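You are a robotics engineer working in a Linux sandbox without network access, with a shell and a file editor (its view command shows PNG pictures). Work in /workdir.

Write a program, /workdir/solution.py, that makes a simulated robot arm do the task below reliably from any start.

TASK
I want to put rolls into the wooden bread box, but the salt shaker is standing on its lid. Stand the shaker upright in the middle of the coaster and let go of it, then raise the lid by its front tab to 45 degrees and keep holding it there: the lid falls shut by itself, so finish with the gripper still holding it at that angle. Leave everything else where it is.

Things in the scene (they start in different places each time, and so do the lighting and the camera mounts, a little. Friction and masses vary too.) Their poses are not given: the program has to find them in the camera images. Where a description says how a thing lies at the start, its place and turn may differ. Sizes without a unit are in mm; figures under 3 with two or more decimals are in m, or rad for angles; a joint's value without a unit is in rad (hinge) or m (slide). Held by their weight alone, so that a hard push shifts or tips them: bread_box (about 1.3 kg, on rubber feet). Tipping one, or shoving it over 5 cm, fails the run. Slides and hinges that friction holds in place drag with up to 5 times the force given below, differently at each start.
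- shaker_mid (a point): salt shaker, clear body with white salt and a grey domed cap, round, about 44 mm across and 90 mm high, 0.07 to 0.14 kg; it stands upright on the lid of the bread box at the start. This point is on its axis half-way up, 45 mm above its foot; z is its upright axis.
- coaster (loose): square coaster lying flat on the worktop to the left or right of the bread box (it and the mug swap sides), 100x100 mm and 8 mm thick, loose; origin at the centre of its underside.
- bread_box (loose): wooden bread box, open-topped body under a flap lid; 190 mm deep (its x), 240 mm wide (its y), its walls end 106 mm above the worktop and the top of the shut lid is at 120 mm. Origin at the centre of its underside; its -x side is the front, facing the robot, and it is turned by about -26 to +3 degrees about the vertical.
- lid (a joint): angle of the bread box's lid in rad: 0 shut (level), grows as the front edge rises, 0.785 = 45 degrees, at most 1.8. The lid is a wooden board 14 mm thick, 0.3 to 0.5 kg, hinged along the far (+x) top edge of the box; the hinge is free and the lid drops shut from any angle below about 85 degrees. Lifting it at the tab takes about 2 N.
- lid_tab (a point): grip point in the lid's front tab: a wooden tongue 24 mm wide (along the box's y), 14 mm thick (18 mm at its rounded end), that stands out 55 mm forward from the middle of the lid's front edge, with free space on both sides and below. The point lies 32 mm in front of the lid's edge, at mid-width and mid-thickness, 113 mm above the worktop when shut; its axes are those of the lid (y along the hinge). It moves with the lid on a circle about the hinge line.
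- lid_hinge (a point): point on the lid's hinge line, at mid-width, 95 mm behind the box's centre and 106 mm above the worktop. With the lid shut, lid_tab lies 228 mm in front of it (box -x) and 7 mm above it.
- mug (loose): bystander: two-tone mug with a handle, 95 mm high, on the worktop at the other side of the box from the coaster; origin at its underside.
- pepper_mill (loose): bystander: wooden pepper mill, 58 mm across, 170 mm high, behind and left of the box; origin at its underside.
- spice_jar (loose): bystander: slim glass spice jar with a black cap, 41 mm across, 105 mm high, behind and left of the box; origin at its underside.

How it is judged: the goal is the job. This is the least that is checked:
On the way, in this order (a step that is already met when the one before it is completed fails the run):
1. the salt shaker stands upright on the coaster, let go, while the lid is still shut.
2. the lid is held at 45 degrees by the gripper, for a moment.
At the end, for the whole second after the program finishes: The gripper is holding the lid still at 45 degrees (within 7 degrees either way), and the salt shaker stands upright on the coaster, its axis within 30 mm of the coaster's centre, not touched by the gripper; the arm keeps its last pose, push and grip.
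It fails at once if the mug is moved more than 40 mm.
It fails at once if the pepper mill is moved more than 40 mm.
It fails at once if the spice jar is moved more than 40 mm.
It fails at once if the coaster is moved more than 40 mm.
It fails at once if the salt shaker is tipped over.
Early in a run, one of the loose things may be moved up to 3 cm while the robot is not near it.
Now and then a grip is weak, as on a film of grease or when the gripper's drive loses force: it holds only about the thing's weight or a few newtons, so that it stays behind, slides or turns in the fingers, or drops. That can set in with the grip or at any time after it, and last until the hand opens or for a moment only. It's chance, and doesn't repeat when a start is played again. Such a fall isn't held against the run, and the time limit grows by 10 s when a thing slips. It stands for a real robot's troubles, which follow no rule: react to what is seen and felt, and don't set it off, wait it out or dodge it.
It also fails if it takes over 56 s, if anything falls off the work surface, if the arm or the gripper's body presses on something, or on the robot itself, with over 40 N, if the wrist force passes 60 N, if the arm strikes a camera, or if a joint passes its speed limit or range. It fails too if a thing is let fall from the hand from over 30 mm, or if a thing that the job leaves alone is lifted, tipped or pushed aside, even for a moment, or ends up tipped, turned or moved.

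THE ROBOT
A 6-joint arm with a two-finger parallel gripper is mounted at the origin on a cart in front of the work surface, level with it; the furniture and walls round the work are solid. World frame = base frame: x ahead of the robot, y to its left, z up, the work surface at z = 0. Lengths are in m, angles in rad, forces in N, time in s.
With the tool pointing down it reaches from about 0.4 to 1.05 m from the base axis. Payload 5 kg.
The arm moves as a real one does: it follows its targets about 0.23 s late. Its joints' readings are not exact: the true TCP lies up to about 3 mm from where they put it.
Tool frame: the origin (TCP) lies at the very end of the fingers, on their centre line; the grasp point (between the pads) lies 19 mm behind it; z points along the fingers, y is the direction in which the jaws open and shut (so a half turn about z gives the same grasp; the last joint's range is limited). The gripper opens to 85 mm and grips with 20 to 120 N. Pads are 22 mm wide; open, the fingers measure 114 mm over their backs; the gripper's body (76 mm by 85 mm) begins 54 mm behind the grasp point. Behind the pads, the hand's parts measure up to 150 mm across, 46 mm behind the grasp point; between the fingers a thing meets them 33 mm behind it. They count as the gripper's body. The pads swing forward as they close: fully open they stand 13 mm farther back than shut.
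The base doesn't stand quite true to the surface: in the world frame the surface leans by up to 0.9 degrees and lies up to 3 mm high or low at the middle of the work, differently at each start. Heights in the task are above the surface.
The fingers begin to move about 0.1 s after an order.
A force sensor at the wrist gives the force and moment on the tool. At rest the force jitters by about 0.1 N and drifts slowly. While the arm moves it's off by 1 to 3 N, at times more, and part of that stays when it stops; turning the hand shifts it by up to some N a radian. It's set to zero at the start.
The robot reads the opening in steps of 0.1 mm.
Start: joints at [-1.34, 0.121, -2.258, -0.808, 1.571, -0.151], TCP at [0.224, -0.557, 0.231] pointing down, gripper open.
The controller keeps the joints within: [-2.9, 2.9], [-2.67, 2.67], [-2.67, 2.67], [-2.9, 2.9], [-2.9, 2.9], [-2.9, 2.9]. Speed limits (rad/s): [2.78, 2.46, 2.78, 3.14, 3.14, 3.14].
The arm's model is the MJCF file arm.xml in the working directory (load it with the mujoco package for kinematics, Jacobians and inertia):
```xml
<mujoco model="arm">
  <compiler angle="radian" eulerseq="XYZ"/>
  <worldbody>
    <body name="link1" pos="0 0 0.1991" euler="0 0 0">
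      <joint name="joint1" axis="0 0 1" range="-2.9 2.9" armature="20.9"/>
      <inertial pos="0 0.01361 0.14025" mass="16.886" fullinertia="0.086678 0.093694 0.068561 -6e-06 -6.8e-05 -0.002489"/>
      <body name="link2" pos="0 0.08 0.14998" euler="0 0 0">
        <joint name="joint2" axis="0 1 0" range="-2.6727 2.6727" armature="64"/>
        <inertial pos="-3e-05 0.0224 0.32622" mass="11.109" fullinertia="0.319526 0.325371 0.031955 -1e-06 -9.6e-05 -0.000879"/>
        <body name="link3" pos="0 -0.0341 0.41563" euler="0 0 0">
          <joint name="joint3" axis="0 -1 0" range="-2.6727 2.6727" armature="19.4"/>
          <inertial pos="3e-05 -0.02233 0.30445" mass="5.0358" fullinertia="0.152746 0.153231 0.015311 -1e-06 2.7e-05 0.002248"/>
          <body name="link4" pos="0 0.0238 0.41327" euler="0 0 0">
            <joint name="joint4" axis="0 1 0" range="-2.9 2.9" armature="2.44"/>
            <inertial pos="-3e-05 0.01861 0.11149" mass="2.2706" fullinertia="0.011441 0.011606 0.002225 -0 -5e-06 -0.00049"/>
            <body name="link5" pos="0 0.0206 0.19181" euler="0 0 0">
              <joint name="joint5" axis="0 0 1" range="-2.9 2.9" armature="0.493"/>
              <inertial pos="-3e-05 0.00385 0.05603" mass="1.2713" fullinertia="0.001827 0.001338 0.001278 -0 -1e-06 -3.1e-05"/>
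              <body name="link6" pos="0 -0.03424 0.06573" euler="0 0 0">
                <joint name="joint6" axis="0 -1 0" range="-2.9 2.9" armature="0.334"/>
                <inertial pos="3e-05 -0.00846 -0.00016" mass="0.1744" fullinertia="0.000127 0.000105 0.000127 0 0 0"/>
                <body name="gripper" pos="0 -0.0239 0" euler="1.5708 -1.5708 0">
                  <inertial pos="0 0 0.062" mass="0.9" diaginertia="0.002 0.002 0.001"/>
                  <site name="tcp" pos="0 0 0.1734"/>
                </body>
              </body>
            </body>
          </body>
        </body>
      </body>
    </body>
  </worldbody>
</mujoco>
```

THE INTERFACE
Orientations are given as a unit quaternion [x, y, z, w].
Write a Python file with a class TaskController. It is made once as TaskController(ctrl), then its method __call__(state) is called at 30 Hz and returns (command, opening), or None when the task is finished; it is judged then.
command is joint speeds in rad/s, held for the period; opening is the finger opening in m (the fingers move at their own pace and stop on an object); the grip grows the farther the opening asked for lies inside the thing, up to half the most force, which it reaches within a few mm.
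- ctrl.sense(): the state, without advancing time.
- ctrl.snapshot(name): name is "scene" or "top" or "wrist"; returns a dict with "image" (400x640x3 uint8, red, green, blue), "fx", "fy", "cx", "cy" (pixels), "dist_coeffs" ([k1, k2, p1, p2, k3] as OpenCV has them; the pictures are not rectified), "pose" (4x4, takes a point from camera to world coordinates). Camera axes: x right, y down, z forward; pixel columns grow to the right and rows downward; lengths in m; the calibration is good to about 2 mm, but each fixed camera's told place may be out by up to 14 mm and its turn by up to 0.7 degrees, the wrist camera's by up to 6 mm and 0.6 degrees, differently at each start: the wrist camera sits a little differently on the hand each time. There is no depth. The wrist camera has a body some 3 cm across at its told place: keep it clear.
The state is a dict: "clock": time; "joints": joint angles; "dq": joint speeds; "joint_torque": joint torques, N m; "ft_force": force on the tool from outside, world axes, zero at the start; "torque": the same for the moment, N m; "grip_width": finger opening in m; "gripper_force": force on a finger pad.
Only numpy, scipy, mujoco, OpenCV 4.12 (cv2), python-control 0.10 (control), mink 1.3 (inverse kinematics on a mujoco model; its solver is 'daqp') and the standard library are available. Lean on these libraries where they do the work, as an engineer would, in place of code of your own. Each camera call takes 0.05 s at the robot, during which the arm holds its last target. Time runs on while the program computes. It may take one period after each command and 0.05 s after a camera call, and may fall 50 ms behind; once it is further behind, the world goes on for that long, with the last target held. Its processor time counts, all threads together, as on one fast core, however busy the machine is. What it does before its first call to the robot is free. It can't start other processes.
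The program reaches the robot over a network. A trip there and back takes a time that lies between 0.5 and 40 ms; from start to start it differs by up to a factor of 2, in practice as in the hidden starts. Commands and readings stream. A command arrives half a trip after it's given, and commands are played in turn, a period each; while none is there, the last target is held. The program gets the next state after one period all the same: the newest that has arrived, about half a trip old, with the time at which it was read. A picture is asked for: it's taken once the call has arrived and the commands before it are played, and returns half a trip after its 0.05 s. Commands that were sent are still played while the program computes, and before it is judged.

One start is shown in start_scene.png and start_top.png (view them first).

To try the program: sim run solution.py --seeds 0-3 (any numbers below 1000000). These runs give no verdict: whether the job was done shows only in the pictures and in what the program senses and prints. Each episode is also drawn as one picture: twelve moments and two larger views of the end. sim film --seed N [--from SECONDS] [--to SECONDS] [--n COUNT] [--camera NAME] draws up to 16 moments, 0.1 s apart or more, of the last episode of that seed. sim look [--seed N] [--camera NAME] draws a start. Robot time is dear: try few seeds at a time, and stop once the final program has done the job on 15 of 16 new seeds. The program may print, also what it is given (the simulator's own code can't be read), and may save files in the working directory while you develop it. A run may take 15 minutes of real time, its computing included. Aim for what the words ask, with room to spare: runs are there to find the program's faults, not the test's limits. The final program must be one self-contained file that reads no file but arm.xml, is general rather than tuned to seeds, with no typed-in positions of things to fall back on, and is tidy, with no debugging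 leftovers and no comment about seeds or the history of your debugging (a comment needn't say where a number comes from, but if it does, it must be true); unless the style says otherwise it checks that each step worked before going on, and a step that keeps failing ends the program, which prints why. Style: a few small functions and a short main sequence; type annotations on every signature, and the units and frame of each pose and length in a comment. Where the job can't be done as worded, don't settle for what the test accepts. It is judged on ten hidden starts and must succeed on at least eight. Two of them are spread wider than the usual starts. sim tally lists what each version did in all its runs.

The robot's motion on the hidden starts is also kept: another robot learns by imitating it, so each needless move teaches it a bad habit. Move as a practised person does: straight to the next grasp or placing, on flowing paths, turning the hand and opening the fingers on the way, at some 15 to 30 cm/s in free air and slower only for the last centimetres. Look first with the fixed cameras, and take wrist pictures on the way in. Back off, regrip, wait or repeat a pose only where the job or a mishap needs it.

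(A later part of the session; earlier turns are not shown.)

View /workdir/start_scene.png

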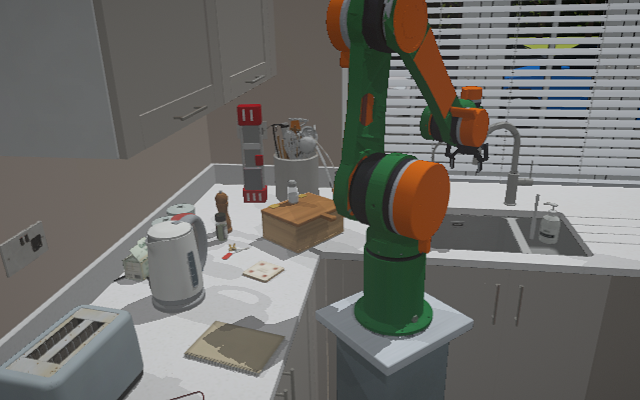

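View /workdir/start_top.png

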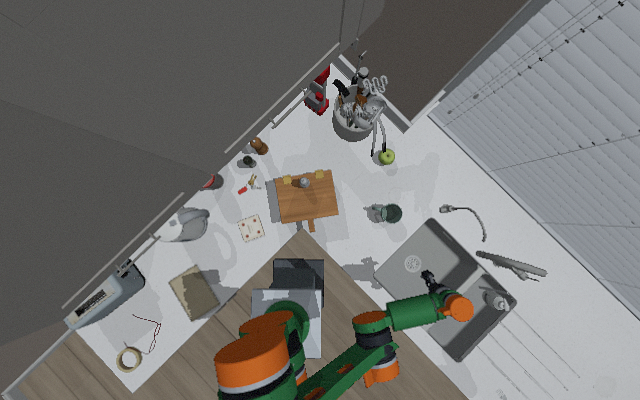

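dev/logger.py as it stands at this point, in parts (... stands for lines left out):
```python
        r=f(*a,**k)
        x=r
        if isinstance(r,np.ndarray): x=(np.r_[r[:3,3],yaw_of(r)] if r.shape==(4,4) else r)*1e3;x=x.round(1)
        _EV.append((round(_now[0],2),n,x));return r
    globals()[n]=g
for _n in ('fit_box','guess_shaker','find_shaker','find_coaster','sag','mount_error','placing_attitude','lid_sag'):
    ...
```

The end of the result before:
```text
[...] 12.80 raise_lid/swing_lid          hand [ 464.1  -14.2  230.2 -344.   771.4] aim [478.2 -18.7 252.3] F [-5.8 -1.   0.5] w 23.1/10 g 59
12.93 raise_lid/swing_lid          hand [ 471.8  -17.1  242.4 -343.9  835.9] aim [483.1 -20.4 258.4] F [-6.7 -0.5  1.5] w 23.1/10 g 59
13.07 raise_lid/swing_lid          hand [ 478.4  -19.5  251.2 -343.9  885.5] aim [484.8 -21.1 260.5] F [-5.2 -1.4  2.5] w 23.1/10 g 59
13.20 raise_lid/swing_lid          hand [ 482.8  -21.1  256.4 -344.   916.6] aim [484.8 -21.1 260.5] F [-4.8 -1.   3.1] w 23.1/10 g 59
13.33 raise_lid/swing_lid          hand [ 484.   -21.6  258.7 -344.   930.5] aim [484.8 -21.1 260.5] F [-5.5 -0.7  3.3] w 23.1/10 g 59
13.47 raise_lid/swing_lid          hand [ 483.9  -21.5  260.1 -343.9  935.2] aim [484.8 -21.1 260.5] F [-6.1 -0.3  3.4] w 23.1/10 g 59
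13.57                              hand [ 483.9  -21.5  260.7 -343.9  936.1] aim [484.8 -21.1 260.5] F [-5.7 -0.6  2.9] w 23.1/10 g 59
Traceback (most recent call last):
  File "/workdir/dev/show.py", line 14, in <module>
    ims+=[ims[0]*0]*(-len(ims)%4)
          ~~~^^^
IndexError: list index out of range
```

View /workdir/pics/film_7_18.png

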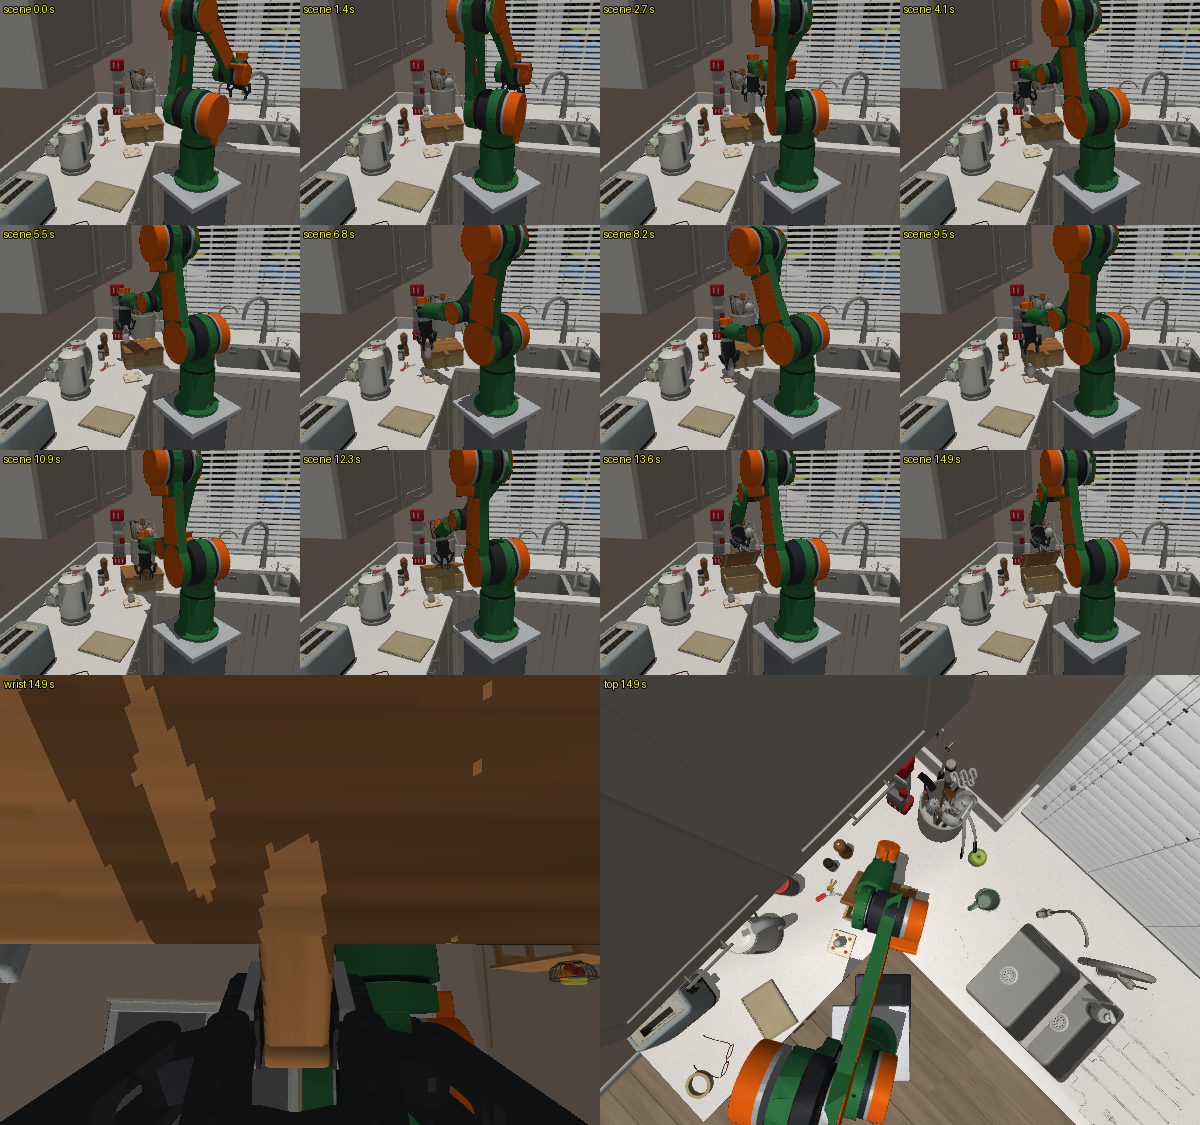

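```bash
cd /workdir; sim tally; cd dev; cat > t4.py <<'E'
from t1 import *
import pickle
def dots_of(view,expected,reach=.06,cell=.001):
    image, to_world = view.plan(frame(expected), reach + DOT_PITCH, cell)
    red = tint(image, 1)
    spots = (cv2.morphologyEx(red, cv2.MORPH_TOPHAT, disc(0.013 / cell)) > 0.035) & (red > 0.04)
    _, _, stats, centres = cv2.connectedComponentsWithStats(spots.astype(np.uint8))
    area, extent = stats[:, 4] * cell ** 2, stats[:, 2:4].max(axis=1) * cell
    k=(area > 60e-6) & (area > 0.45 * extent ** 2) & (extent < 0.026);centres = centres[k]
    d=np.c_[centres, np.ones(len(centres))] @ to_world.T;n=np.linalg.norm(d-expected,axis=1)<.05
    return d[n],area[k][n]*1e6
for f in sorted(glob.glob('r_*.pkl')):
    r=pickle.load(open(f,'rb'));c=[e[2] for e in r['ev'] if e[1]=='find_coaster' and e[2] is not None][-1]/1e3
    print(f,[e for e in r['ev'] if e[1]=='find_shaker'][-1])
    for s in r['shots'][2:]:
        v=V(s);v.pose=v.pose@r['mount'];c2=find_coaster(v,c,.06,.0015)
        if c2 is None: continue
        for cell in (.0015,.001):
          d,a=dots_of(v,c2,.01,cell);D_=np.sort([np.linalg.norm(p-q) for p,q in combinations(d,2)]);sc=D_.sum()/np.where(D_>.07,.057*2**.5,.057).sum()
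          print(round(s['t'],2),D_*1e3,a.round(),'z %.1f'%(1e3*(v.pose[2,3]-(v.pose[2,3]-.008)/sc)),'eye',v.pose[2,3].round(3))
E
python t4.py
```

```text
version 1, dev/grab.py: 2 runs, on seeds 0-1; peak wrist force 0 N, highest fall 0 mm, largest shift of a thing to be left alone 1 mm
version 2, dev/explore.py: 3 runs, on seeds 18,20,25; peak wrist force 1 N, highest fall 0 mm, largest shift of a thing to be left alone 2 mm
version 3, dev/logged.py: 2 runs, on seeds 18,25; peak wrist force 48 N, highest fall 0 mm, largest shift of a thing to be left alone 2 mm
The program as it stands hasn't run.
r_216714058.pkl (8.14, 'find_shaker', array([ 402.8, -452.9,    9.9]))
1.97 [56.548 56.939 80.274] [173. 176. 176.] z 6.4 eye 0.371
1.97 [56.616 57.02  80.26 ] [168. 169. 171.] z 6.7 eye 0.371
5.42 [56.636 57.057 80.529] [173. 173. 176.] z 7.4 eye 0.33
5.42 [56.857 57.156 80.458] [168. 170. 171.] z 7.8 eye 0.33
8.14 [57.091 57.373 80.976] [178. 178. 176.] z 8.9 eye 0.216
8.14 [57.04  57.496 80.992] [171. 173. 173.] z 9.0 eye 0.216
9.26 [56.692 57.157 57.249 57.308 80.64  80.867] [166. 180. 173. 169.] z 8.5 eye 0.294
9.26 [56.761 57.135 57.355 57.441 80.673 81.034] [160. 176. 171. 171.] z 8.9 eye 0.294
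9.68 [53.735 59.21  79.047] [101. 164.  86.] z 4.1 eye 0.294
9.68 [53.663 59.356 79.293] [ 97. 172.  87.] z 4.6 eye 0.294
r_216719578.pkl (9.06, 'find_shaker', array([407. , 120.4,   4.4]))
6.61 [55.823 56.007 79.337] [169. 164. 158.] z 2.5 eye 0.314
6.61 [55.607 56.174 79.267] [175. 164. 156.] z 2.3 eye 0.314
9.06 [56.62  56.68  79.955] [173. 166. 166.] z 6.7 eye 0.191
9.06 [56.164 56.699 79.962] [167. 172. 168.] z 6.3 eye 0.191
9.84 [55.788 55.988 79.061] [160. 158. 158.] z 2.7 eye 0.275
9.84 [55.615 56.131 79.044] [158. 160. 162.] z 2.6 eye 0.275
10.26 [55.799 55.919 79.204] [160. 164. 160.] z 2.9 eye 0.273
10.26 [55.599 56.185 79.115] [164. 164. 165.] z 2.8 eye 0.273
```

```bash
cd /workdir; python - <<'E'
s=open('solution.py').read()
def rep(a,b):
    global s
    assert s.count(a)==1,a
    s=s.replace(a,b)
rep("DOT_PITCH = 0.057 ","DOT_PITCH = 0.0566 ")
rep("SHAKER_GRIP = 0.064  # height of the grasp point above the foot","GRIP_HEIGHT, GRIP_WIDTH = 0.064, 0.035  # grasp point above the foot, and the width there")
rep('''    inside, outside = wood[rows, cut - 5], wood[rows, cut + 5]
''','''    inside, outside = wood[rows, cut - 4], wood[rows, cut + 4]
    beyond = pixels[rows, cut + 4]
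''')
rep("np.all((pixels > 0) & (pixels < view.image.shape[1::-1]), axis=(1, 2)))","np.all((beyond > 0) & (beyond + 1 < view.image.shape[1::-1]), axis=1))")
a=s.index("def find_coaster(");b=s.index("@dataclass\nclass Scene")
s=s[:a]+'''def find_dots(view: View, centre: Array, half: float, cell: float, least: float) -> Array:
    """World positions (m) of red dots of at least the area least (m^2), on the level of centre
    (m, world) and out to half (m) from it; cell (m) is the finest detail to look at."""
    image, to_world = view.plan(frame(centre), half, cell)
    red = tint(image, 1)
    spots = (cv2.morphologyEx(red, cv2.MORPH_TOPHAT, disc(0.013 / cell)) > 0.035) & (red > 0.04)
    _, _, stats, places = cv2.connectedComponentsWithStats(spots.astype(np.uint8))
    area, extent = stats[:, 4] * cell ** 2, stats[:, 2:4].max(axis=1) * cell
    places = places[(area > least) & (area > 0.45 * extent ** 2) & (extent < 0.026)]
    return np.c_[places, np.ones(len(places))] @ to_world.T


def find_coaster(dots: Array) -> tuple[Array, float] | None:
    """Middle (m, world) of the coaster's square, made out from three or four of dots (m, world),
    and its seen size over its true size."""
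    best, least = None, 0.011
    for one, other in combinations(dots, 2):
        size = np.linalg.norm(other - one) / (DOT_PITCH * np.sqrt(2))
        if abs(size - 1) < 0.09:
            middle, across = (one + other) / 2, np.cross(UP / 2, other - one)
            misses = [np.linalg.norm(dots - middle - side * across, axis=1).min() for side in (-1, 1)]
            error = min(misses) + 0.5 * min(max(misses), 0.012) + 0.025 * abs(size - 1)
            if error < least:
                best, least = (middle, size), error
    return best


'''+s[b:]
a=s.index("@dataclass\nclass Stroke")
s=s[:a]+'''@dataclass
class Stroke:
    """One smooth movement; path takes the share done (0 to 1) to a change of hand pose."""
    path: Callable[[float], Array]
    duration: float  # s
    left: float  # s until it ends; more than duration while it waits to start

    def offset(self, left: float) -> Array:
        """Change of hand pose made when left (s) remains; it starts and ends at rest."""
        share = np.clip(1 - left / self.duration, 0, 1)
        return self.path(share ** 2 * (3 - 2 * share))


class Robot:
    """The arm and its cameras. Strokes that overlap in time add up, so that corners are rounded
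    and corrections are made without stopping."""

    def __init__(self, ctrl: Any) -> None:
        model = mujoco.MjModel.from_xml_path("arm.xml")
        self.ctrl = ctrl
        self.target, self.actual = mink.Configuration(model), mink.Configuration(model)
        self.task = mink.FrameTask("tcp", "site", position_cost=1.0, orientation_cost=0.2)
        self.limits = [mink.ConfigurationLimit(model, min_distance_from_limits=0.012),
                       mink.VelocityLimit(model, {f"joint{i}": 1.8 for i in range(1, 7)})]
        self.state = ctrl.sense()
        self.target.update(self.state["joints"])
        self.opening = WIDE_OPEN  # m
        self.held = 0.0  # width (m) of the thing in the fingers
        self.lifts: deque[float] = deque(maxlen=20)  # latest upward forces on the tool, N
        self.mount = np.eye(4)  # pose of the true wrist camera in the told one
        self.wrist = np.eye(4)  # pose of the true wrist camera in the tool frame
        self.strokes: list[Stroke] = []
        self.start = self.origin = self.hand()  # hand poses: the first, and where the strokes begin

    def tool(self) -> Array:
        """Measured 4x4 world pose of the tool."""
        self.actual.update(self.state["joints"])
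        return self.actual.get_transform_frame_to_world("tcp", "site").as_matrix()

    def hand(self) -> Array:
        """Measured hand pose."""
        tool = self.tool()
        return np.r_[tool[:3, 3], np.arctan2(tool[0, 1], -tool[1, 1]), np.arctan2(-tool[2, 0], -tool[2, 2])]

    def aim(self) -> Array:
        """Hand pose being commanded now."""
        return self.origin + sum(stroke.offset(stroke.left) for stroke in self.strokes)

    def goal(self) -> Array:
        """Hand pose at which the strokes under way will end."""
        return self.origin + sum(stroke.offset(0.0) for stroke in self.strokes)

    def move(self, hand: Array, least: float, wait: float = 0.0) -> Stroke:
        """Add a straight stroke that brings the goal to a hand pose; it starts after wait (s)
        and takes at least least (s)."""
        change = hand - self.goal()
        duration = max(least, np.linalg.norm(change[:3]) / SPEED, np.abs(change[3:]).max() / TURN_RATE)
        self.strokes.append(Stroke(lambda share: share * change, duration, wait + duration))
        return self.strokes[-1]

    def move_to_height(self, height: float, least: float, wait: float = 0.0) -> Stroke:
        """Like move, but straight up or down, until the TCP is at height (m)."""
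        return self.move(raised(self.goal(), height - self.goal()[2]), least, wait)

    def halt(self) -> None:
        """Drop all strokes and stay where the arm is."""
        self.origin, self.strokes = self.hand(), []

    def step(self) -> Command:
        """Advance the strokes by one period, unless a held thing has been lost."""
        if self.state["grip_width"] < self.held - 0.006:
            self.held = 0.0
            raise Mishap("the grip slipped off")
        self.lifts.append(self.state["ft_force"][2])
        for stroke in self.strokes:
            stroke.left = max(stroke.left - PERIOD, 0.0)
        self.origin = self.origin + sum(stroke.offset(0.0) for stroke in self.strokes if not stroke.left)
        self.strokes = [stroke for stroke in self.strokes if stroke.left]
        self.task.set_target(mink.SE3.from_matrix(tool_frame(self.aim())))
        speeds = mink.solve_ik(self.target, [self.task], PERIOD, "daqp", damping=1e-6, limits=self.limits)
        self.target.integrate_inplace(speeds, PERIOD)
        return speeds, self.opening

    def follow(self, stroke: Stroke, left: float = 0.0) -> Steps:
        """Run until stroke has at most left (s) to go."""
        while stroke.left > left:
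            yield self.step()

    def run(self, duration: float) -> Steps:
        """Run for duration (s)."""
        for _ in range(round(duration / PERIOD)):
            yield self.step()

    def grip(self, width: float) -> Steps:
        """Close on a thing about width (m) across, and check that it is in the fingers."""
        self.opening = width - 0.012
        widths = []
        while len(widths) < 9 or widths[-3] - widths[-1] > 0.0003:
            yield self.step()
            widths.append(self.state["grip_width"])
        if not width - 0.005 < widths[-1] < width + 0.011:
            raise Mishap(f"the fingers stopped at {1000 * widths[-1]:.0f} mm")
        self.held = widths[-1]

    def release(self, opening: float) -> Steps:
        """Open to opening (m), and run until the fingers are most of the way there."""
        self.opening, self.held = opening, 0.0
        for _ in range(30):
            if self.state["grip_width"] > opening - 0.012:
                break
            yield self.step()

    def look(self, name: str = "wrist") -> View:
        """Picture from a camera."""
        shot = self.ctrl.snapshot(name)
        matrix = np.array([[shot["fx"], 0, shot["cx"]], [0, shot["fy"], shot["cy"]], [0, 0, 1]])
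        pose = shot["pose"] @ self.mount if name == "wrist" else shot["pose"]
        return View(shot["image"], matrix, np.asarray(shot["dist_coeffs"]), pose)

    def calibrate(self) -> None:
        """Find how the wrist camera sits on the hand, with the arm at rest and the fingers open."""
        view = self.look()
        self.wrist = np.linalg.inv(self.tool()) @ view.pose
        mount = mount_error(replace(view, pose=self.wrist))
        if mount is None:
            print("The pads were not made out; the wrist camera's told mount is used.")
        else:
            self.mount, self.wrist = mount, self.wrist @ mount

    def tool_in(self, view: View) -> Array:
        """4x4 world pose that the tool had when a wrist view was taken."""
        return view.pose @ np.linalg.inv(self.wrist)


# ------------------------------------------------------------------ keeping track of the scene

def survey(robot: Robot) -> Scene:
    """Find the box, the shaker and the coaster with the top camera."""
    for _ in range(TRIES):
        view = robot.look("top")
        box = guess_box(view)
        if box is None:
            continue
        fitted = fit_box(view, box, (0.025,), 1e-4)
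        box = box if fitted is None else fitted
        shaker = guess_shaker(view, box)
        coaster = find_coaster(find_dots(view, np.r_[box[:2, 3], COASTER_TOP], 0.66, 0.004, 60e-6))
        if shaker is not None and coaster is not None:
            return Scene(box, shaker, coaster[0])
    raise TaskFailed("the top camera does not show the box, the shaker on it and the coaster")


def see_box(view: View, scene: Scene) -> bool:
    """Update the box, and the shaker if on it, from a wrist view; returns whether it showed."""
    box = fit_box(view, scene.box, (0.07, 0.02, 0.006), 0.002)
    if box is None:
        return False
    if scene.shaker[2] > LID_TOP / 2:
        scene.shaker = apply(box @ np.linalg.inv(scene.box), scene.shaker)
    scene.box = box
    return True


def see_coaster(view: View, scene: Scene) -> bool:
    """Update the coaster from a wrist view, its height by its size; returns whether it showed."""
    found = find_coaster(find_dots(view, scene.coaster, 0.12, 0.0015, 135e-6))
    if found is None:
        return False
    middle, size = found
    height = view.pose[2, 3] - (view.pose[2, 3] - middle[2]) / size
    scene.coaster = view.at_height(middle, np.clip(height, COASTER_TOP - 0.01, COASTER_TOP + 0.01))
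    return True


def see_shaker(view: View, scene: Scene, reach: float) -> bool:
    """Update the shaker from a wrist view, searching within reach (m); returns whether it showed."""
    shaker = find_shaker(view, scene.shaker, reach)
    if shaker is not None:
        scene.shaker = shaker
    return shaker is not None


def shaker_sag(robot: Robot, view: View, cap: Array) -> float:
    """How far (m) the held shaker's cap shows to have sunk from cap (m, tool frame)."""
    expected, eye = apply(robot.tool_in(view), cap), view.pose[:3, 3]
    for depth in (0.0, 0.012, 0.024):
        foot = find_shaker(view, expected - (SHAKER_HEIGHT + depth) * UP, 0.012)
        if foot is not None:
            sight = foot + SHAKER_HEIGHT * UP - eye
            return float(np.linalg.lstsq(np.c_[UP, sight], expected - eye, rcond=None)[0][0])
    return 0.0


def front_edge(view: View, lid: Array) -> float:
    """How far (m) the lid's front edge shows in front of where the 4x4 world pose lid has it."""
    _, normals, offsets = lid_edges(view, lid, 0.015)
    front = offsets[normals[:, 0] < 0]
    if len(front) < 4:
        raise Mishap("the wrist camera does not show the lid's edge at the fingers")
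    return float(np.median(front))


# ------------------------------------------------------------------ the job

def approach(robot: Robot, grasp: Callable[[], Array], hover: float, see: Callable[[View], bool]) -> Steps:
    """Come down on the hand pose grasp() from the TCP height hover (m). On the way in, see updates
    the scene, and with it grasp(), from wrist views and tells whether the thing showed."""
    def above() -> Array:
        return np.r_[grasp()[:2], hover, grasp()[3:]]

    if np.linalg.norm((grasp() - robot.goal())[:2]) > 0.012 or not see(robot.look()):
        if robot.goal()[2] < hover - 0.015:
            yield from robot.follow(robot.move_to_height(hover, 0.6), 0.2)
        flight = robot.move(above(), 0.9)
        for left, pause in ((0.45, 0.0), (0.2, 0.0), (0.0, 0.0), (0.0, 0.3)):
            yield from robot.follow(flight, left)
            yield from robot.run(pause)
            if see(robot.look()):
                break
        else:
            raise Mishap("the wrist camera does not show the thing to grip")
        yield from robot.follow(robot.move(above(), max(flight.left, 0.3)), 0.25)
        yield from robot.follow(robot.move(grasp(), 0.9), 0.6)
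        see(robot.look())
    yield from robot.follow(robot.move(grasp(), 0.55))


def touch_down(robot: Robot, lowest: float, speed: float) -> Steps:
    """Ease the grip, so that the shaker can give, and creep down at speed (m/s) until it is felt
    to stand or the TCP is at the height lowest (m)."""
    robot.opening = robot.held - 0.0005
    rest = np.median(robot.lifts)
    while robot.state["ft_force"][2] < rest + 4.5 and robot.hand()[2] > lowest:
        if robot.goal()[2] < lowest - 0.015:
            raise TaskFailed("the hand does not follow its target down")
        robot.origin = raised(robot.origin, -speed * PERIOD)
        yield robot.step()
    robot.halt()


def pick_shaker(robot: Robot, scene: Scene) -> Steps:
    """Grip the shaker and lift it above the lid; returns where its cap is (m, tool frame)."""
    def see(view: View) -> bool:
        see_box(view, scene)
        see_coaster(view, scene)
        return see_shaker(view, scene, 0.045)

    yaw, tilt = placing_attitude(scene.box, scene.coaster)
    on_lid = scene.shaker[2] > LID_TOP / 2
    yaw = (robot.start[3] + yaw) / 2 if on_lid else placing_attitude(scene.box, scene.shaker)[0]
    tilt = max(tilt, least_tilt(scene.shaker, yaw))
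    hover = max(scene.shaker[2] + SHAKER_HEIGHT + 0.018, LID_TOP + 0.03)
    yield from approach(robot, lambda: grasp_at(scene.shaker + GRIP_HEIGHT * UP, yaw, tilt), hover, see)
    yield from robot.grip(GRIP_WIDTH)
    view, gripped = robot.look(), robot.hand()[2]
    see_shaker(view, scene, 0.012)
    cap = apply(np.linalg.inv(robot.tool_in(view)), scene.shaker + SHAKER_HEIGHT * UP)
    lift = scene.box[2, 3] + LID_TOP + 0.022 - scene.shaker[2]
    yield from robot.follow(robot.move_to_height(gripped + lift, 0.4))
    if shaker_sag(robot, robot.look(), cap) > 0.004:
        robot.halt()
        yield from touch_down(robot, gripped + 0.002, 0.03)
        raise Mishap("the shaker did not come up with the hand")
    return cap


def carry_shaker(robot: Robot, scene: Scene, cap: Array) -> Steps:
    """Carry the shaker, its cap at cap (m, tool frame), to the coaster and lower it until it stands."""
    def place() -> Array:
        top = scene.coaster + (SHAKER_HEIGHT + sag + gap) * UP
        return np.r_[apply(tool_frame(np.r_[top, yaw, start[4]]), -cap), yaw, start[4]]

    start, yaw = robot.goal(), placing_attitude(scene.box, scene.coaster)[0]
    sag, gap = 0.0, 0.005  # m that the shaker has slid down, and m left for creeping
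    flight = robot.move(np.r_[place()[:2], start[2], place()[3:]], 0.9)
    spare = 0.25  # s of the flight left once the hand is past the box and may sink
    while spare < flight.duration and gap_to_box(scene.box, (start + flight.offset(spare))[:3]) > 0.09:
        spare += 0.05
    descent = robot.move(place(), max(spare + 0.55, 1.1), flight.duration - spare)
    seen = False
    for left, needed in ((1.25, False), (0.9, False), (0.55, True)):
        yield from robot.follow(descent, left)
        if needed or not seen:
            view = robot.look()
            seen, sag = see_coaster(view, scene), max(shaker_sag(robot, view, cap), 0.0)
            robot.move(place(), 0.5)
    yield from robot.follow(descent, 0.1)
    yield from touch_down(robot, place()[2] - gap - sag - 0.006, 0.01)
    scene.shaker = np.r_[apply(robot.tool(), cap)[:2], scene.coaster[2]]


def leave_shaker(robot: Robot, scene: Scene) -> Steps:
    """Let go, rise clear, and check that the shaker stands in the middle of the coaster."""
    yield from robot.release(RELEASE_OPEN)
    yield from robot.follow(robot.move_to_height(LID_TOP + 0.03, 0.7), 0.3)
    view = robot.look()
    see_coaster(view, scene)
    if not see_shaker(view, scene, 0.025):
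        raise Mishap("the shaker is not standing where it was let go")
    if np.linalg.norm((scene.shaker - scene.coaster)[:2]) > 0.018:
        raise Mishap("the shaker stands off the coaster's middle")


def move_shaker(robot: Robot, scene: Scene) -> Steps:
    """Take the shaker from where it stands to the coaster."""
    yield from robot.release(WIDE_OPEN)
    cap = yield from pick_shaker(robot, scene)
    yield from carry_shaker(robot, scene, cap)
    yield from leave_shaker(robot, scene)


def swing_lid(robot: Robot, scene: Scene, angle: float) -> Steps:
    """Turn the hand about the hinge by angle (rad), and run until the arm has followed."""
    def path(share: float) -> Array:
        return np.r_[apply(lid_frame(scene.box, share * angle), tcp) - start[:3], 0, share * angle]

    start = robot.goal()
    tcp = apply(np.linalg.inv(scene.box), start[:3])  # box frame
    duration = 2.0
    robot.strokes.append(Stroke(path, duration, duration))
    yield from robot.run(duration + 1.5 * LAG)


def raise_lid(robot: Robot, scene: Scene) -> Steps:
    """Grip the tab, swing the lid up to its goal, and check that it came along."""
    def grasp() -> Array:
        tab, yaw = apply(scene.box, TAB), yaw_of(scene.box)
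        return grasp_at(tab, yaw, least_tilt(tab, yaw))

    def see(view: View) -> bool:
        robot.opening = TAB_OPEN
        return see_box(view, scene)

    yield from robot.release(max(robot.opening, TAB_OPEN))
    yield from approach(robot, grasp, LID_TOP + 0.03, see)
    yield from robot.grip(2 * TAB_SIDE)
    view = robot.look()
    lid, edge = np.linalg.inv(view.pose) @ scene.box, front_edge(view, scene.box)  # lid: camera frame
    yield from swing_lid(robot, scene, LID_GOAL)
    view = robot.look()
    if abs(front_edge(view, view.pose @ lid) - edge) > 0.003:
        yield from swing_lid(robot, scene, 0.1 - LID_GOAL)
        raise Mishap("the tab slid in the fingers")


def persist(step: Callable[[Robot, Scene], Steps], robot: Robot, scene: Scene) -> Steps:
    """Do a step, starting it afresh after each mishap."""
    for _ in range(TRIES):
        try:
            return (yield from step(robot, scene))
        except Mishap as mishap:
            print(f"{robot.state['clock']:.1f} s, {step.__name__}: {mishap}.")
            robot.halt()
    raise TaskFailed(f"{step.__name__} went wrong {TRIES} times")


def job(robot: Robot) -> Steps:
    """The main sequence."""
    scene = survey(robot)
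    robot.calibrate()
    yield from persist(move_shaker, robot, scene)
    yield from persist(raise_lid, robot, scene)


class TaskController:
    """Plays the job one control period at a time."""

    def __init__(self, ctrl: Any) -> None:
        cv2.setNumThreads(1)
        self.robot = Robot(ctrl)
        self.steps = job(self.robot)

    def __call__(self, state: dict[str, Any]) -> Command | None:
        self.robot.state = state
        try:
            return next(self.steps, None)
        except TaskFailed as failure:
            print(f"Stopped: {failure}.")
            return None
'''
rep("from collections.abc","from collections import deque\nfrom collections.abc")
open('solution.py','w').write(s)
E
python - <<'E'
s=open('/workdir/dev/logger.py').read()
s=s.replace("'sag',","'shaker_sag','front_edge',").replace("        _EV.append","        if n=='find_coaster' and r is not None: x=(r[0]*1e3).round(1),round(r[1],4)\n        if isinstance(r,float): x=round(r*1e3,1)\n        _EV.append")
s=s.replace("print(f)\n","print(f,_sum(s))\n")
s+='''
def _sum(s):
    L=s.log;td=[l for l in L if 'touch_down' in l['ph'] or 'leave_shaker/release' in l['ph']]
    fs=[e[2] for e in _EV if e[1]=='find_shaker' and e[2] is not None];co=[e[2][0] for e in _EV if e[1]=='find_coaster' and e[2] is not None]
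    sw=[l for l in L if 'swing' in l['ph']]
    return dict(t=round(L[-1]['clock'],1),creep=sum('touch_down' in l['ph'] for l in L),Ftd=round(float(max([l['ft_force'][2] for l in td] or [0]))),g=round(float(min([l['gripper_force'] for l in L if 'touch_down' in l['ph']] or [0]))),
      off=(fs[-1]-co[-1])[:2].round(1).tolist() if fs and co else None,sag=[e[2] for e in _EV if e[1] in('shaker_sag',)],edge=[e[2] for e in _EV if e[1]=='front_edge'],Fsw=round(float(max([np.linalg.norm(l['ft_force']) for l in sw] or [0]))),gend=round(L[-1]['gripper_force']),q3=round(float(min(l['joints'][2] for l in L)),3))
'''
open('/workdir/dev/logger.py','w').write(s)
E
sed -i 's/^ims+=.*/ims=ims or [np.zeros((300,480,3),np.uint8)];ims+=[ims[0]*0]*(-len(ims)%4)/' dev/show.py
bash dev/go.sh 46,47 | grep -v drawn; python dev/show.py -1 2 5 10 | cut -c1-170
```

```text
seed 46: ran (13.37 s)
  peaks (forces smoothed over 0.04 s; joint_speed as a share of its limit): {'wrist_N': 32.3, 'joint_speed': 0.41}
  printed:
    dev/r_217030021.pkl {'t': 12.0, 'creep': 21, 'Ftd': 34, 'g': 59, 'off': [1.4, -0.4], 'sag': [-0.3, -0.3, -0.3], 'edge': [0.0, 0.8], 'Fsw': 11, 'gend': 59, 'q3': -2.657}
seed 47: ran (15.18 s)
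  peaks (forces smoothed over 0.04 s; joint_speed as a share of its limit): {'wrist_N': 26.53, 'joint_speed': 0.43}
  printed:
    dev/r_217051263.pkl {'t': 13.8, 'creep': 9, 'Ftd': 39, 'g': 59, 'off': [-5.6, 1.3], 'sag': [-0.0, -0.2, -0.2, -0.2], 'edge': [-0.7, -0.7], 'Fsw': 11, 'gend': 59, 'q3': -2.66}
2 run
5.06 ve_shaker/pick_shaker/follow hand [ 651.3 -113.8  174.3 -594.1    4.6] aim [ 652.9 -114.6  189.6] F [ 0.1  0.5 -1.8] w 32.6/23 g 59
5.09    >> find_shaker [ 652.4 -113.6  129.8]
5.09    >> shaker_sag -0.0
5.09    >> placing_attitude (np.float64(0.0), 0.0)
5.09 e_shaker/carry_shaker/follow hand [ 651.7 -113.9  177.5 -594.1    3.1] aim [ 652.7 -114.4  189.6] F [ 0.3  0.5 -2.4] w 32.6/23 g 59
5.17 e_shaker/carry_shaker/follow hand [ 653.4 -114.5  185.7 -594.    -3. ] aim [ 652.2 -113.6  189.6] F [ 0.9  0.2 -0.7] w 32.6/23 g 59
5.24 e_shaker/carry_shaker/follow hand [ 654.4 -114.8  190.2 -594.    -6.7] aim [ 650.3 -110.6  189.6] F [ 0.2  0.1 -0.8] w 32.6/23 g 59
5.31 e_shaker/carry_shaker/follow hand [ 654.4 -114.8  191.8 -593.8   -7. ] aim [ 647.2 -105.7  189.6] F [-0.1  0.4 -0.9] w 32.6/23 g 59
5.38 e_shaker/carry_shaker/follow hand [ 653.9 -114.4  191.7 -592.8   -5.9] aim [643.  -99.1 189.6] F [ 1.   0.1 -1.2] w 32.6/23 g 59
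5.44 e_shaker/carry_shaker/follow hand [ 652.2 -112.4  190.5 -589.5   -3.2] aim [637.9 -91.  189.6] F [ 2.2 -0.3 -1.2] w 32.6/23 g 59
5.51 e_shaker/carry_shaker/follow hand [ 648.9 -108.3  188.8 -583.2    0.4] aim [631.7 -81.4 189.6] F [ 1.9 -0.8 -1.9] w 32.6/23 g 59
5.58 e_shaker/carry_shaker/follow hand [ 644.8 -102.4  188.  -573.9    2. ] aim [624.8 -70.4 189.6] F [ 0.5 -0.5 -1.4] w 32.6/23 g 59
5.64 e_shaker/carry_shaker/follow hand [ 640.1  -95.   188.1 -562.     2. ] aim [617.1 -58.3 189.6] F [ 0.7  0.2 -1.1] w 32.6/23 g 59
5.71 e_shaker/carry_shaker/follow hand [ 634.8  -86.2  188.9 -547.7    1. ] aim [608.7 -45.1 189.6] F [ 1.3 -0.2 -0.8] w 32.6/23 g 59
5.78 e_shaker/carry_shaker/follow hand [ 628.9  -76.2  189.9 -531.2   -0.5] aim [599.7 -31.1 189.6] F [ 1.5 -0.1 -0.8] w 32.6/23 g 59
5.84 e_shaker/carry_shaker/follow hand [ 622.2  -65.1  190.6 -512.8   -1.5] aim [590.2 -16.2 189.6] F [ 0.3  0.3 -1.6] w 32.6/23 g 59
5.91 e_shaker/carry_shaker/follow hand [ 614.6  -52.8  190.8 -492.8   -1.8] aim [580.3  -0.6 189.6] F [ 1.  -0.2 -1.3] w 32.6/23 g 59
5.97 e_shaker/carry_shaker/follow hand [ 606.3  -39.6  190.8 -471.1   -1.7] aim [570.1  15.4 189.6] F [ 0.8  1.1 -1.5] w 32.6/23 g 59
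6.04 e_shaker/carry_shaker/follow hand [ 597.3  -25.5  190.7 -448.    -1.4] aim [559.6  31.9 189.6] F [ 1.7  0.4 -2.3] w 32.6/23 g 59
6.11 e_shaker/carry_shaker/follow hand [ 587.9  -10.6  190.6 -423.7   -1.3] aim [549.   48.6 189.6] F [ 1.   0.3 -1.6] w 32.6/23 g 59
6.17 e_shaker/carry_shaker/follow hand [ 578.1    4.9  190.6 -398.2   -1.3] aim [538.3  65.5 189.6] F [-0.8 -0.9 -1.1] w 32.6/23 g 59
6.24 e_shaker/carry_shaker/follow hand [ 568.    20.8  190.7 -371.9   -1.4] aim [527.5  82.3 189.6] F [-0.1  0.2 -1.4] w 32.6/23 g 59
6.31 e_shaker/carry_shaker/follow hand [ 557.6   37.2  190.8 -344.7   -1.5] aim [516.9  99.  189.6] F [ 0.6  0.4 -0.1] w 32.6/23 g 59
6.38 e_shaker/carry_shaker/follow hand [ 547.1   53.8  190.9 -316.1   -1.7] aim [506.4 115.5 189.6] F [-0.3  1.6 -1.4] w 32.6/23 g 59
6.44 e_shaker/carry_shaker/follow hand [ 536.6   70.4  190.9 -288.4   -1.8] aim [496.2 131.5 189.6] F [-0.1  1.4 -2.3] w 32.6/23 g 59
6.51 e_shaker/carry_shaker/follow hand [ 526.    87.   190.9 -261.    -2. ] aim [486.3 147.  189.6] F [ 0.8  0.3 -1.3] w 32.6/23 g 59
6.58 e_shaker/carry_shaker/follow hand [ 515.5  103.5  191.  -233.7   -2.1] aim [476.9 161.9 189.6] F [ 2.  -0.2 -2.1] w 32.6/23 g 59
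6.58    >> find_coaster None
6.58    >> find_shaker [515.7 104.1 143.3]
6.58    >> shaker_sag -0.2
6.69 e_shaker/carry_shaker/follow hand [ 498.1  130.4  191.1 -188.5   -2.4] aim [468.  175.9 188.9] F [ 0.7  2.1 -0.7] w 32.6/23 g 59
6.76 e_shaker/carry_shaker/follow hand [ 489.9  143.   191.2 -167.2   -2.8] aim [459.6 189.1 186. ] F [-0.1  0.3 -1.7] w 32.6/23 g 59
6.83 e_shaker/carry_shaker/follow hand [ 482.4  155.   191.2 -147.5   -3.5] aim [451.9 201.1 181.2] F [-0.   0.3 -1.8] w 32.6/23 g 59
6.89 e_shaker/carry_shaker/follow hand [ 475.   167.3  190.8 -127.3   -4.9] aim [445.  212.  174.8] F [-0.3 -0.5 -0.9] w 32.6/23 g 59
6.96 e_shaker/carry_shaker/follow hand [ 467.5  179.8  189.4 -106.7   -6.9] aim [438.9 221.5 167. ] F [ 2.   0.6 -1. ] w 32.6/23 g 59
6.99    >> find_coaster None
6.99    >> find_shaker [463.6 186.6 140.7]
6.99    >> shaker_sag -0.2
7.08 e_shaker/carry_shaker/follow hand [454.9 200.5 183.8 -72.2 -10.4] aim [433.8 229.6 158.1] F [ 1.7  0.8 -0.9] w 32.6/23 g 59
7.14 e_shaker/carry_shaker/follow hand [448.4 209.8 178.2 -56.1  -8.6] aim [429.7 236.1 148.3] F [ 0.8  0.8 -1.9] w 32.6/23 g 59
7.21 e_shaker/carry_shaker/follow hand [443.1 217.6 172.3 -43.1  -7.7] aim [426.6 240.9 138. ] F [ 0.6 -0.2 -1.2] w 32.6/23 g 59
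7.28 e_shaker/carry_shaker/follow hand [439.  224.8 166.1 -31.4  -9.3] aim [424.8 243.8 127.3] F [ 1.1 -1.2 -0.9] w 32.6/23 g 59
7.34 e_shaker/carry_shaker/follow hand [435.4 231.4 158.6 -20.8 -10.6] aim [424.2 244.7 116.6] F [ 0.2 -0.8 -1.2] w 32.6/23 g 59
7.38    >> find_coaster (array([414.5, 229.3,   8. ]), np.float64(0.9759))
7.38    >> find_shaker [433.4 234.8 106.6]
7.38    >> shaker_sag -0.2
7.46 e_shaker/carry_shaker/follow hand [429.8 239.7 141.7  -6.6  -8.9] aim [423.6 243.9 105.7] F [ 1.4  1.6 -1.9] w 32.6/23 g 59
7.53 e_shaker/carry_shaker/follow hand [426.8 242.1 131.   -1.8  -3.9] aim [422.  241.9  94.7] F [ 1.3 -0.3 -2.7] w 32.6/23 g 59
7.59 e_shaker/carry_shaker/follow hand [425.1 243.4 121.9   1.   -1.9] aim [419.9 239.   84.2] F [ 0.2  1.3 -1.4] w 32.6/23 g 59
7.66 e_shaker/carry_shaker/follow hand [424.8 243.8 114.1   2.1  -4.6] aim [417.5 235.8  74.5] F [ 0.6  0.6 -1. ] w 32.6/23 g 59
7.72 e_shaker/carry_shaker/follow hand [424.1 243.4 105.6   2.1  -7.4] aim [415.2 232.7  66.1] F [ 1.3  1.4 -0.6] w 32.6/23 g 59
7.79 e_shaker/carry_shaker/follow hand [422.4 241.9  95.9   3.4  -7.6] aim [413.3 230.2  59.5] F [ 0.6  0.2 -2. ] w 32.6/23 g 59
7.86 e_shaker/carry_shaker/follow hand [419.9 239.5  85.6   3.7  -5.6] aim [412.2 228.7  55.2] F [ 0.4  0.3 -0.7] w 32.6/23 g 59
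7.89 aker/carry_shaker/touch_down hand [418.4 238.1  80.5   3.7  -4.1] aim [412.1 228.5  53.7] F [ 0.   0.  -1.2] w 32.6/32 g 59
7.92 aker/carry_shaker/touch_down hand [416.9 236.6  75.6   3.6  -2.4] aim [412.1 228.5  52.8] F [-0.4  0.2 -2.4] w 32.6/32 g 59
7.99 aker/carry_shaker/touch_down hand [414.1 233.9  67.    3.3   1.2] aim [412.1 228.5  52.1] F [ 1.  -0.  -1.7] w 32.6/32 g 59
8.06 aker/carry_shaker/touch_down hand [411.9 231.8  60.2   2.9   4.1] aim [412.1 228.5  51.4] F [ 0.7 -0.4 -1.7] w 32.6/32 g 59
8.12 aker/carry_shaker/touch_down hand [410.7 230.6  55.9   2.8   5.4] aim [412.1 228.5  50.8] F [-0.2  0.2 -2. ] w 32.6/32 g 59
8.19 _shaker/leave_shaker/release hand [411.  230.2  54.4   2.5   2.6] aim [411.  230.2  54.4] F [-6.7  3.8 39. ] w 32.6/62 g 65
8.26 _shaker/leave_shaker/release hand [411.8 230.1  54.5   2.4  -1.9] aim [411.  230.2  54.4] F [-5.6  0.6 23.4] w 32.6/62 g 63
8.32 _shaker/leave_shaker/release hand [411.8 230.1  54.3   2.5  -1.8] aim [411.  230.2  54.4] F [0.5 0.5 0.3] w 36.2/62 g 0
8.39 _shaker/leave_shaker/release hand [411.7 230.   54.5   2.5  -0.9] aim [411.  230.2  54.4] F [ 0.   0.4 -0.2] w 45.9/62 g 0
8.43 e_shaker/leave_shaker/follow hand [411.9 230.1  55.    2.6  -1.3] aim [411.  230.2  55. ] F [ 0.5  0.6 -0.2] w 50.9/62 g 0
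8.46 e_shaker/leave_shaker/follow hand [412.1 230.2  55.5   2.6  -2. ] aim [411.  230.2  56.8] F [ 0.7  0.6 -0.2] w 55.8/62 g 0
8.53 e_shaker/leave_shaker/follow hand [412.5 230.4  56.3   2.7  -3. ] aim [411.  230.2  63.5] F [0.9 0.1 0.2] w 61.8/62 g 0
8.59 e_shaker/leave_shaker/follow hand [412.3 230.4  56.6   2.8  -1.4] aim [411.  230.2  73.3] F [ 0.9  0.7 -0.2] w 62.0/62 g 0
8.66 e_shaker/leave_shaker/follow hand [411.2 230.   57.    2.8   3.4] aim [411.  230.2  85.4] F [ 0.6 -0.  -0.6] w 62.0/62 g 0
8.72 e_shaker/leave_shaker/follow hand [409.8 229.5  59.6   2.8   9.1] aim [411.  230.2  98.8] F [ 0.4  0.6 -0.9] w 62.0/62 g 0
8.79 e_shaker/leave_shaker/follow hand [408.9 229.2  65.6   2.8  12.6] aim [411.  230.2 112.4] F [ 0.   1.  -0.9] w 62.0/62 g 0
8.86 st/raise_lid/approach/follow hand [408.9 229.3  75.1   2.8  13. ] aim [411.1 229.7 125.2] F [ 1.   1.  -1.2] w 62.0/62 g 0
8.86    >> find_coaster (array([412.2, 229.3,   0.8]), np.float64(1.0205))
8.86    >> find_shaker [406.6 230.6   0.8]
8.97 st/raise_lid/approach/follow hand [411.1 230.   98.    2.8   5.1] aim [411.8 226.1 136.3] F [-0.6  0.8 -1.9] w 62.0/62 g 0
9.04 st/raise_lid/approach/follow hand [413.  230.6 111.3   3.   -3. ] aim [413.2 219.3 144.7] F [-0.3  1.   0.6] w 62.0/62 g 0
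9.11 st/raise_lid/approach/follow hand [413.5 230.1 121.8   5.2  -4.7] aim [415.2 209.6 149.4] F [0.6 0.9 0.2] w 62.0/62 g 0
9.18 st/raise_lid/approach/follow hand [413.8 227.5 130.8   8.6  -3.8] aim [417.7 197.3 150. ] F [-0.   1.4 -0.3] w 62.0/62 g 0
9.24 st/raise_lid/approach/follow hand [415.  222.5 139.4  12.6  -5.1] aim [420.7 183.  150. ] F [ 0.   1.2 -0.2] w 62.0/62 g 0
9.31 st/raise_lid/approach/follow hand [417.3 215.1 146.6  17.5  -8.5] aim [424.  166.9 150. ] F [ 0.7  1.5 -0. ] w 62.0/62 g 0
9.38 st/raise_lid/approach/follow hand [419.7 205.2 151.   23.3  -8.9] aim [427.6 149.3 150. ] F [0.5 1.6 0. ] w 62.0/62 g 0
9.44 st/raise_lid/approach/follow hand [421.9 192.9 152.3  29.9  -3.7] aim [431.4 130.7 150. ] F [ 1.1  2.2 -0.6] w 62.0/62 g 0
9.51 st/raise_lid/approach/follow hand [424.7 178.8 152.2  37.5   4.1] aim [435.4 111.5 150. ] F [0.5 1.1 0.1] w 62.0/62 g 0
9.57 st/raise_lid/approach/follow hand [428.3 163.1 152.   45.9  11.3] aim [439.4  91.9 150. ] F [ 0.5  1.  -1.1] w 62.0/62 g 0
9.64 st/raise_lid/approach/follow hand [432.6 146.  152.2  55.   16.6] aim [443.4  72.4 150. ] F [-0.7  2.4  0.1] w 62.0/62 g 0
9.71 st/raise_lid/approach/follow hand [437.  127.9 152.6  64.6  20. ] aim [447.3  53.4 150. ] F [-0.2  1.1  0.1] w 62.0/62 g 0
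9.78 st/raise_lid/approach/follow hand [441.5 109.1 153.1  74.4  21.7] aim [451.   35.1 150. ] F [-0.5  0.6  0.9] w 62.0/62 g 0
9.84    >> fit_box [588.2 -34.3  -3.2 153.2]
9.84 st/raise_lid/approach/follow hand [445.6  90.  153.4  84.4  21.8] aim [454.4  17.8 150. ] F [ 1.8  0.9 -0.6] w 62.0/52 g 0
9.97 st/raise_lid/approach/follow hand [451.7  56.1 153.3  99.9  19.8] aim [456.4   0.5 150. ] F [ 0.4 -1.1 -0.9] w 62.0/52 g 0
```

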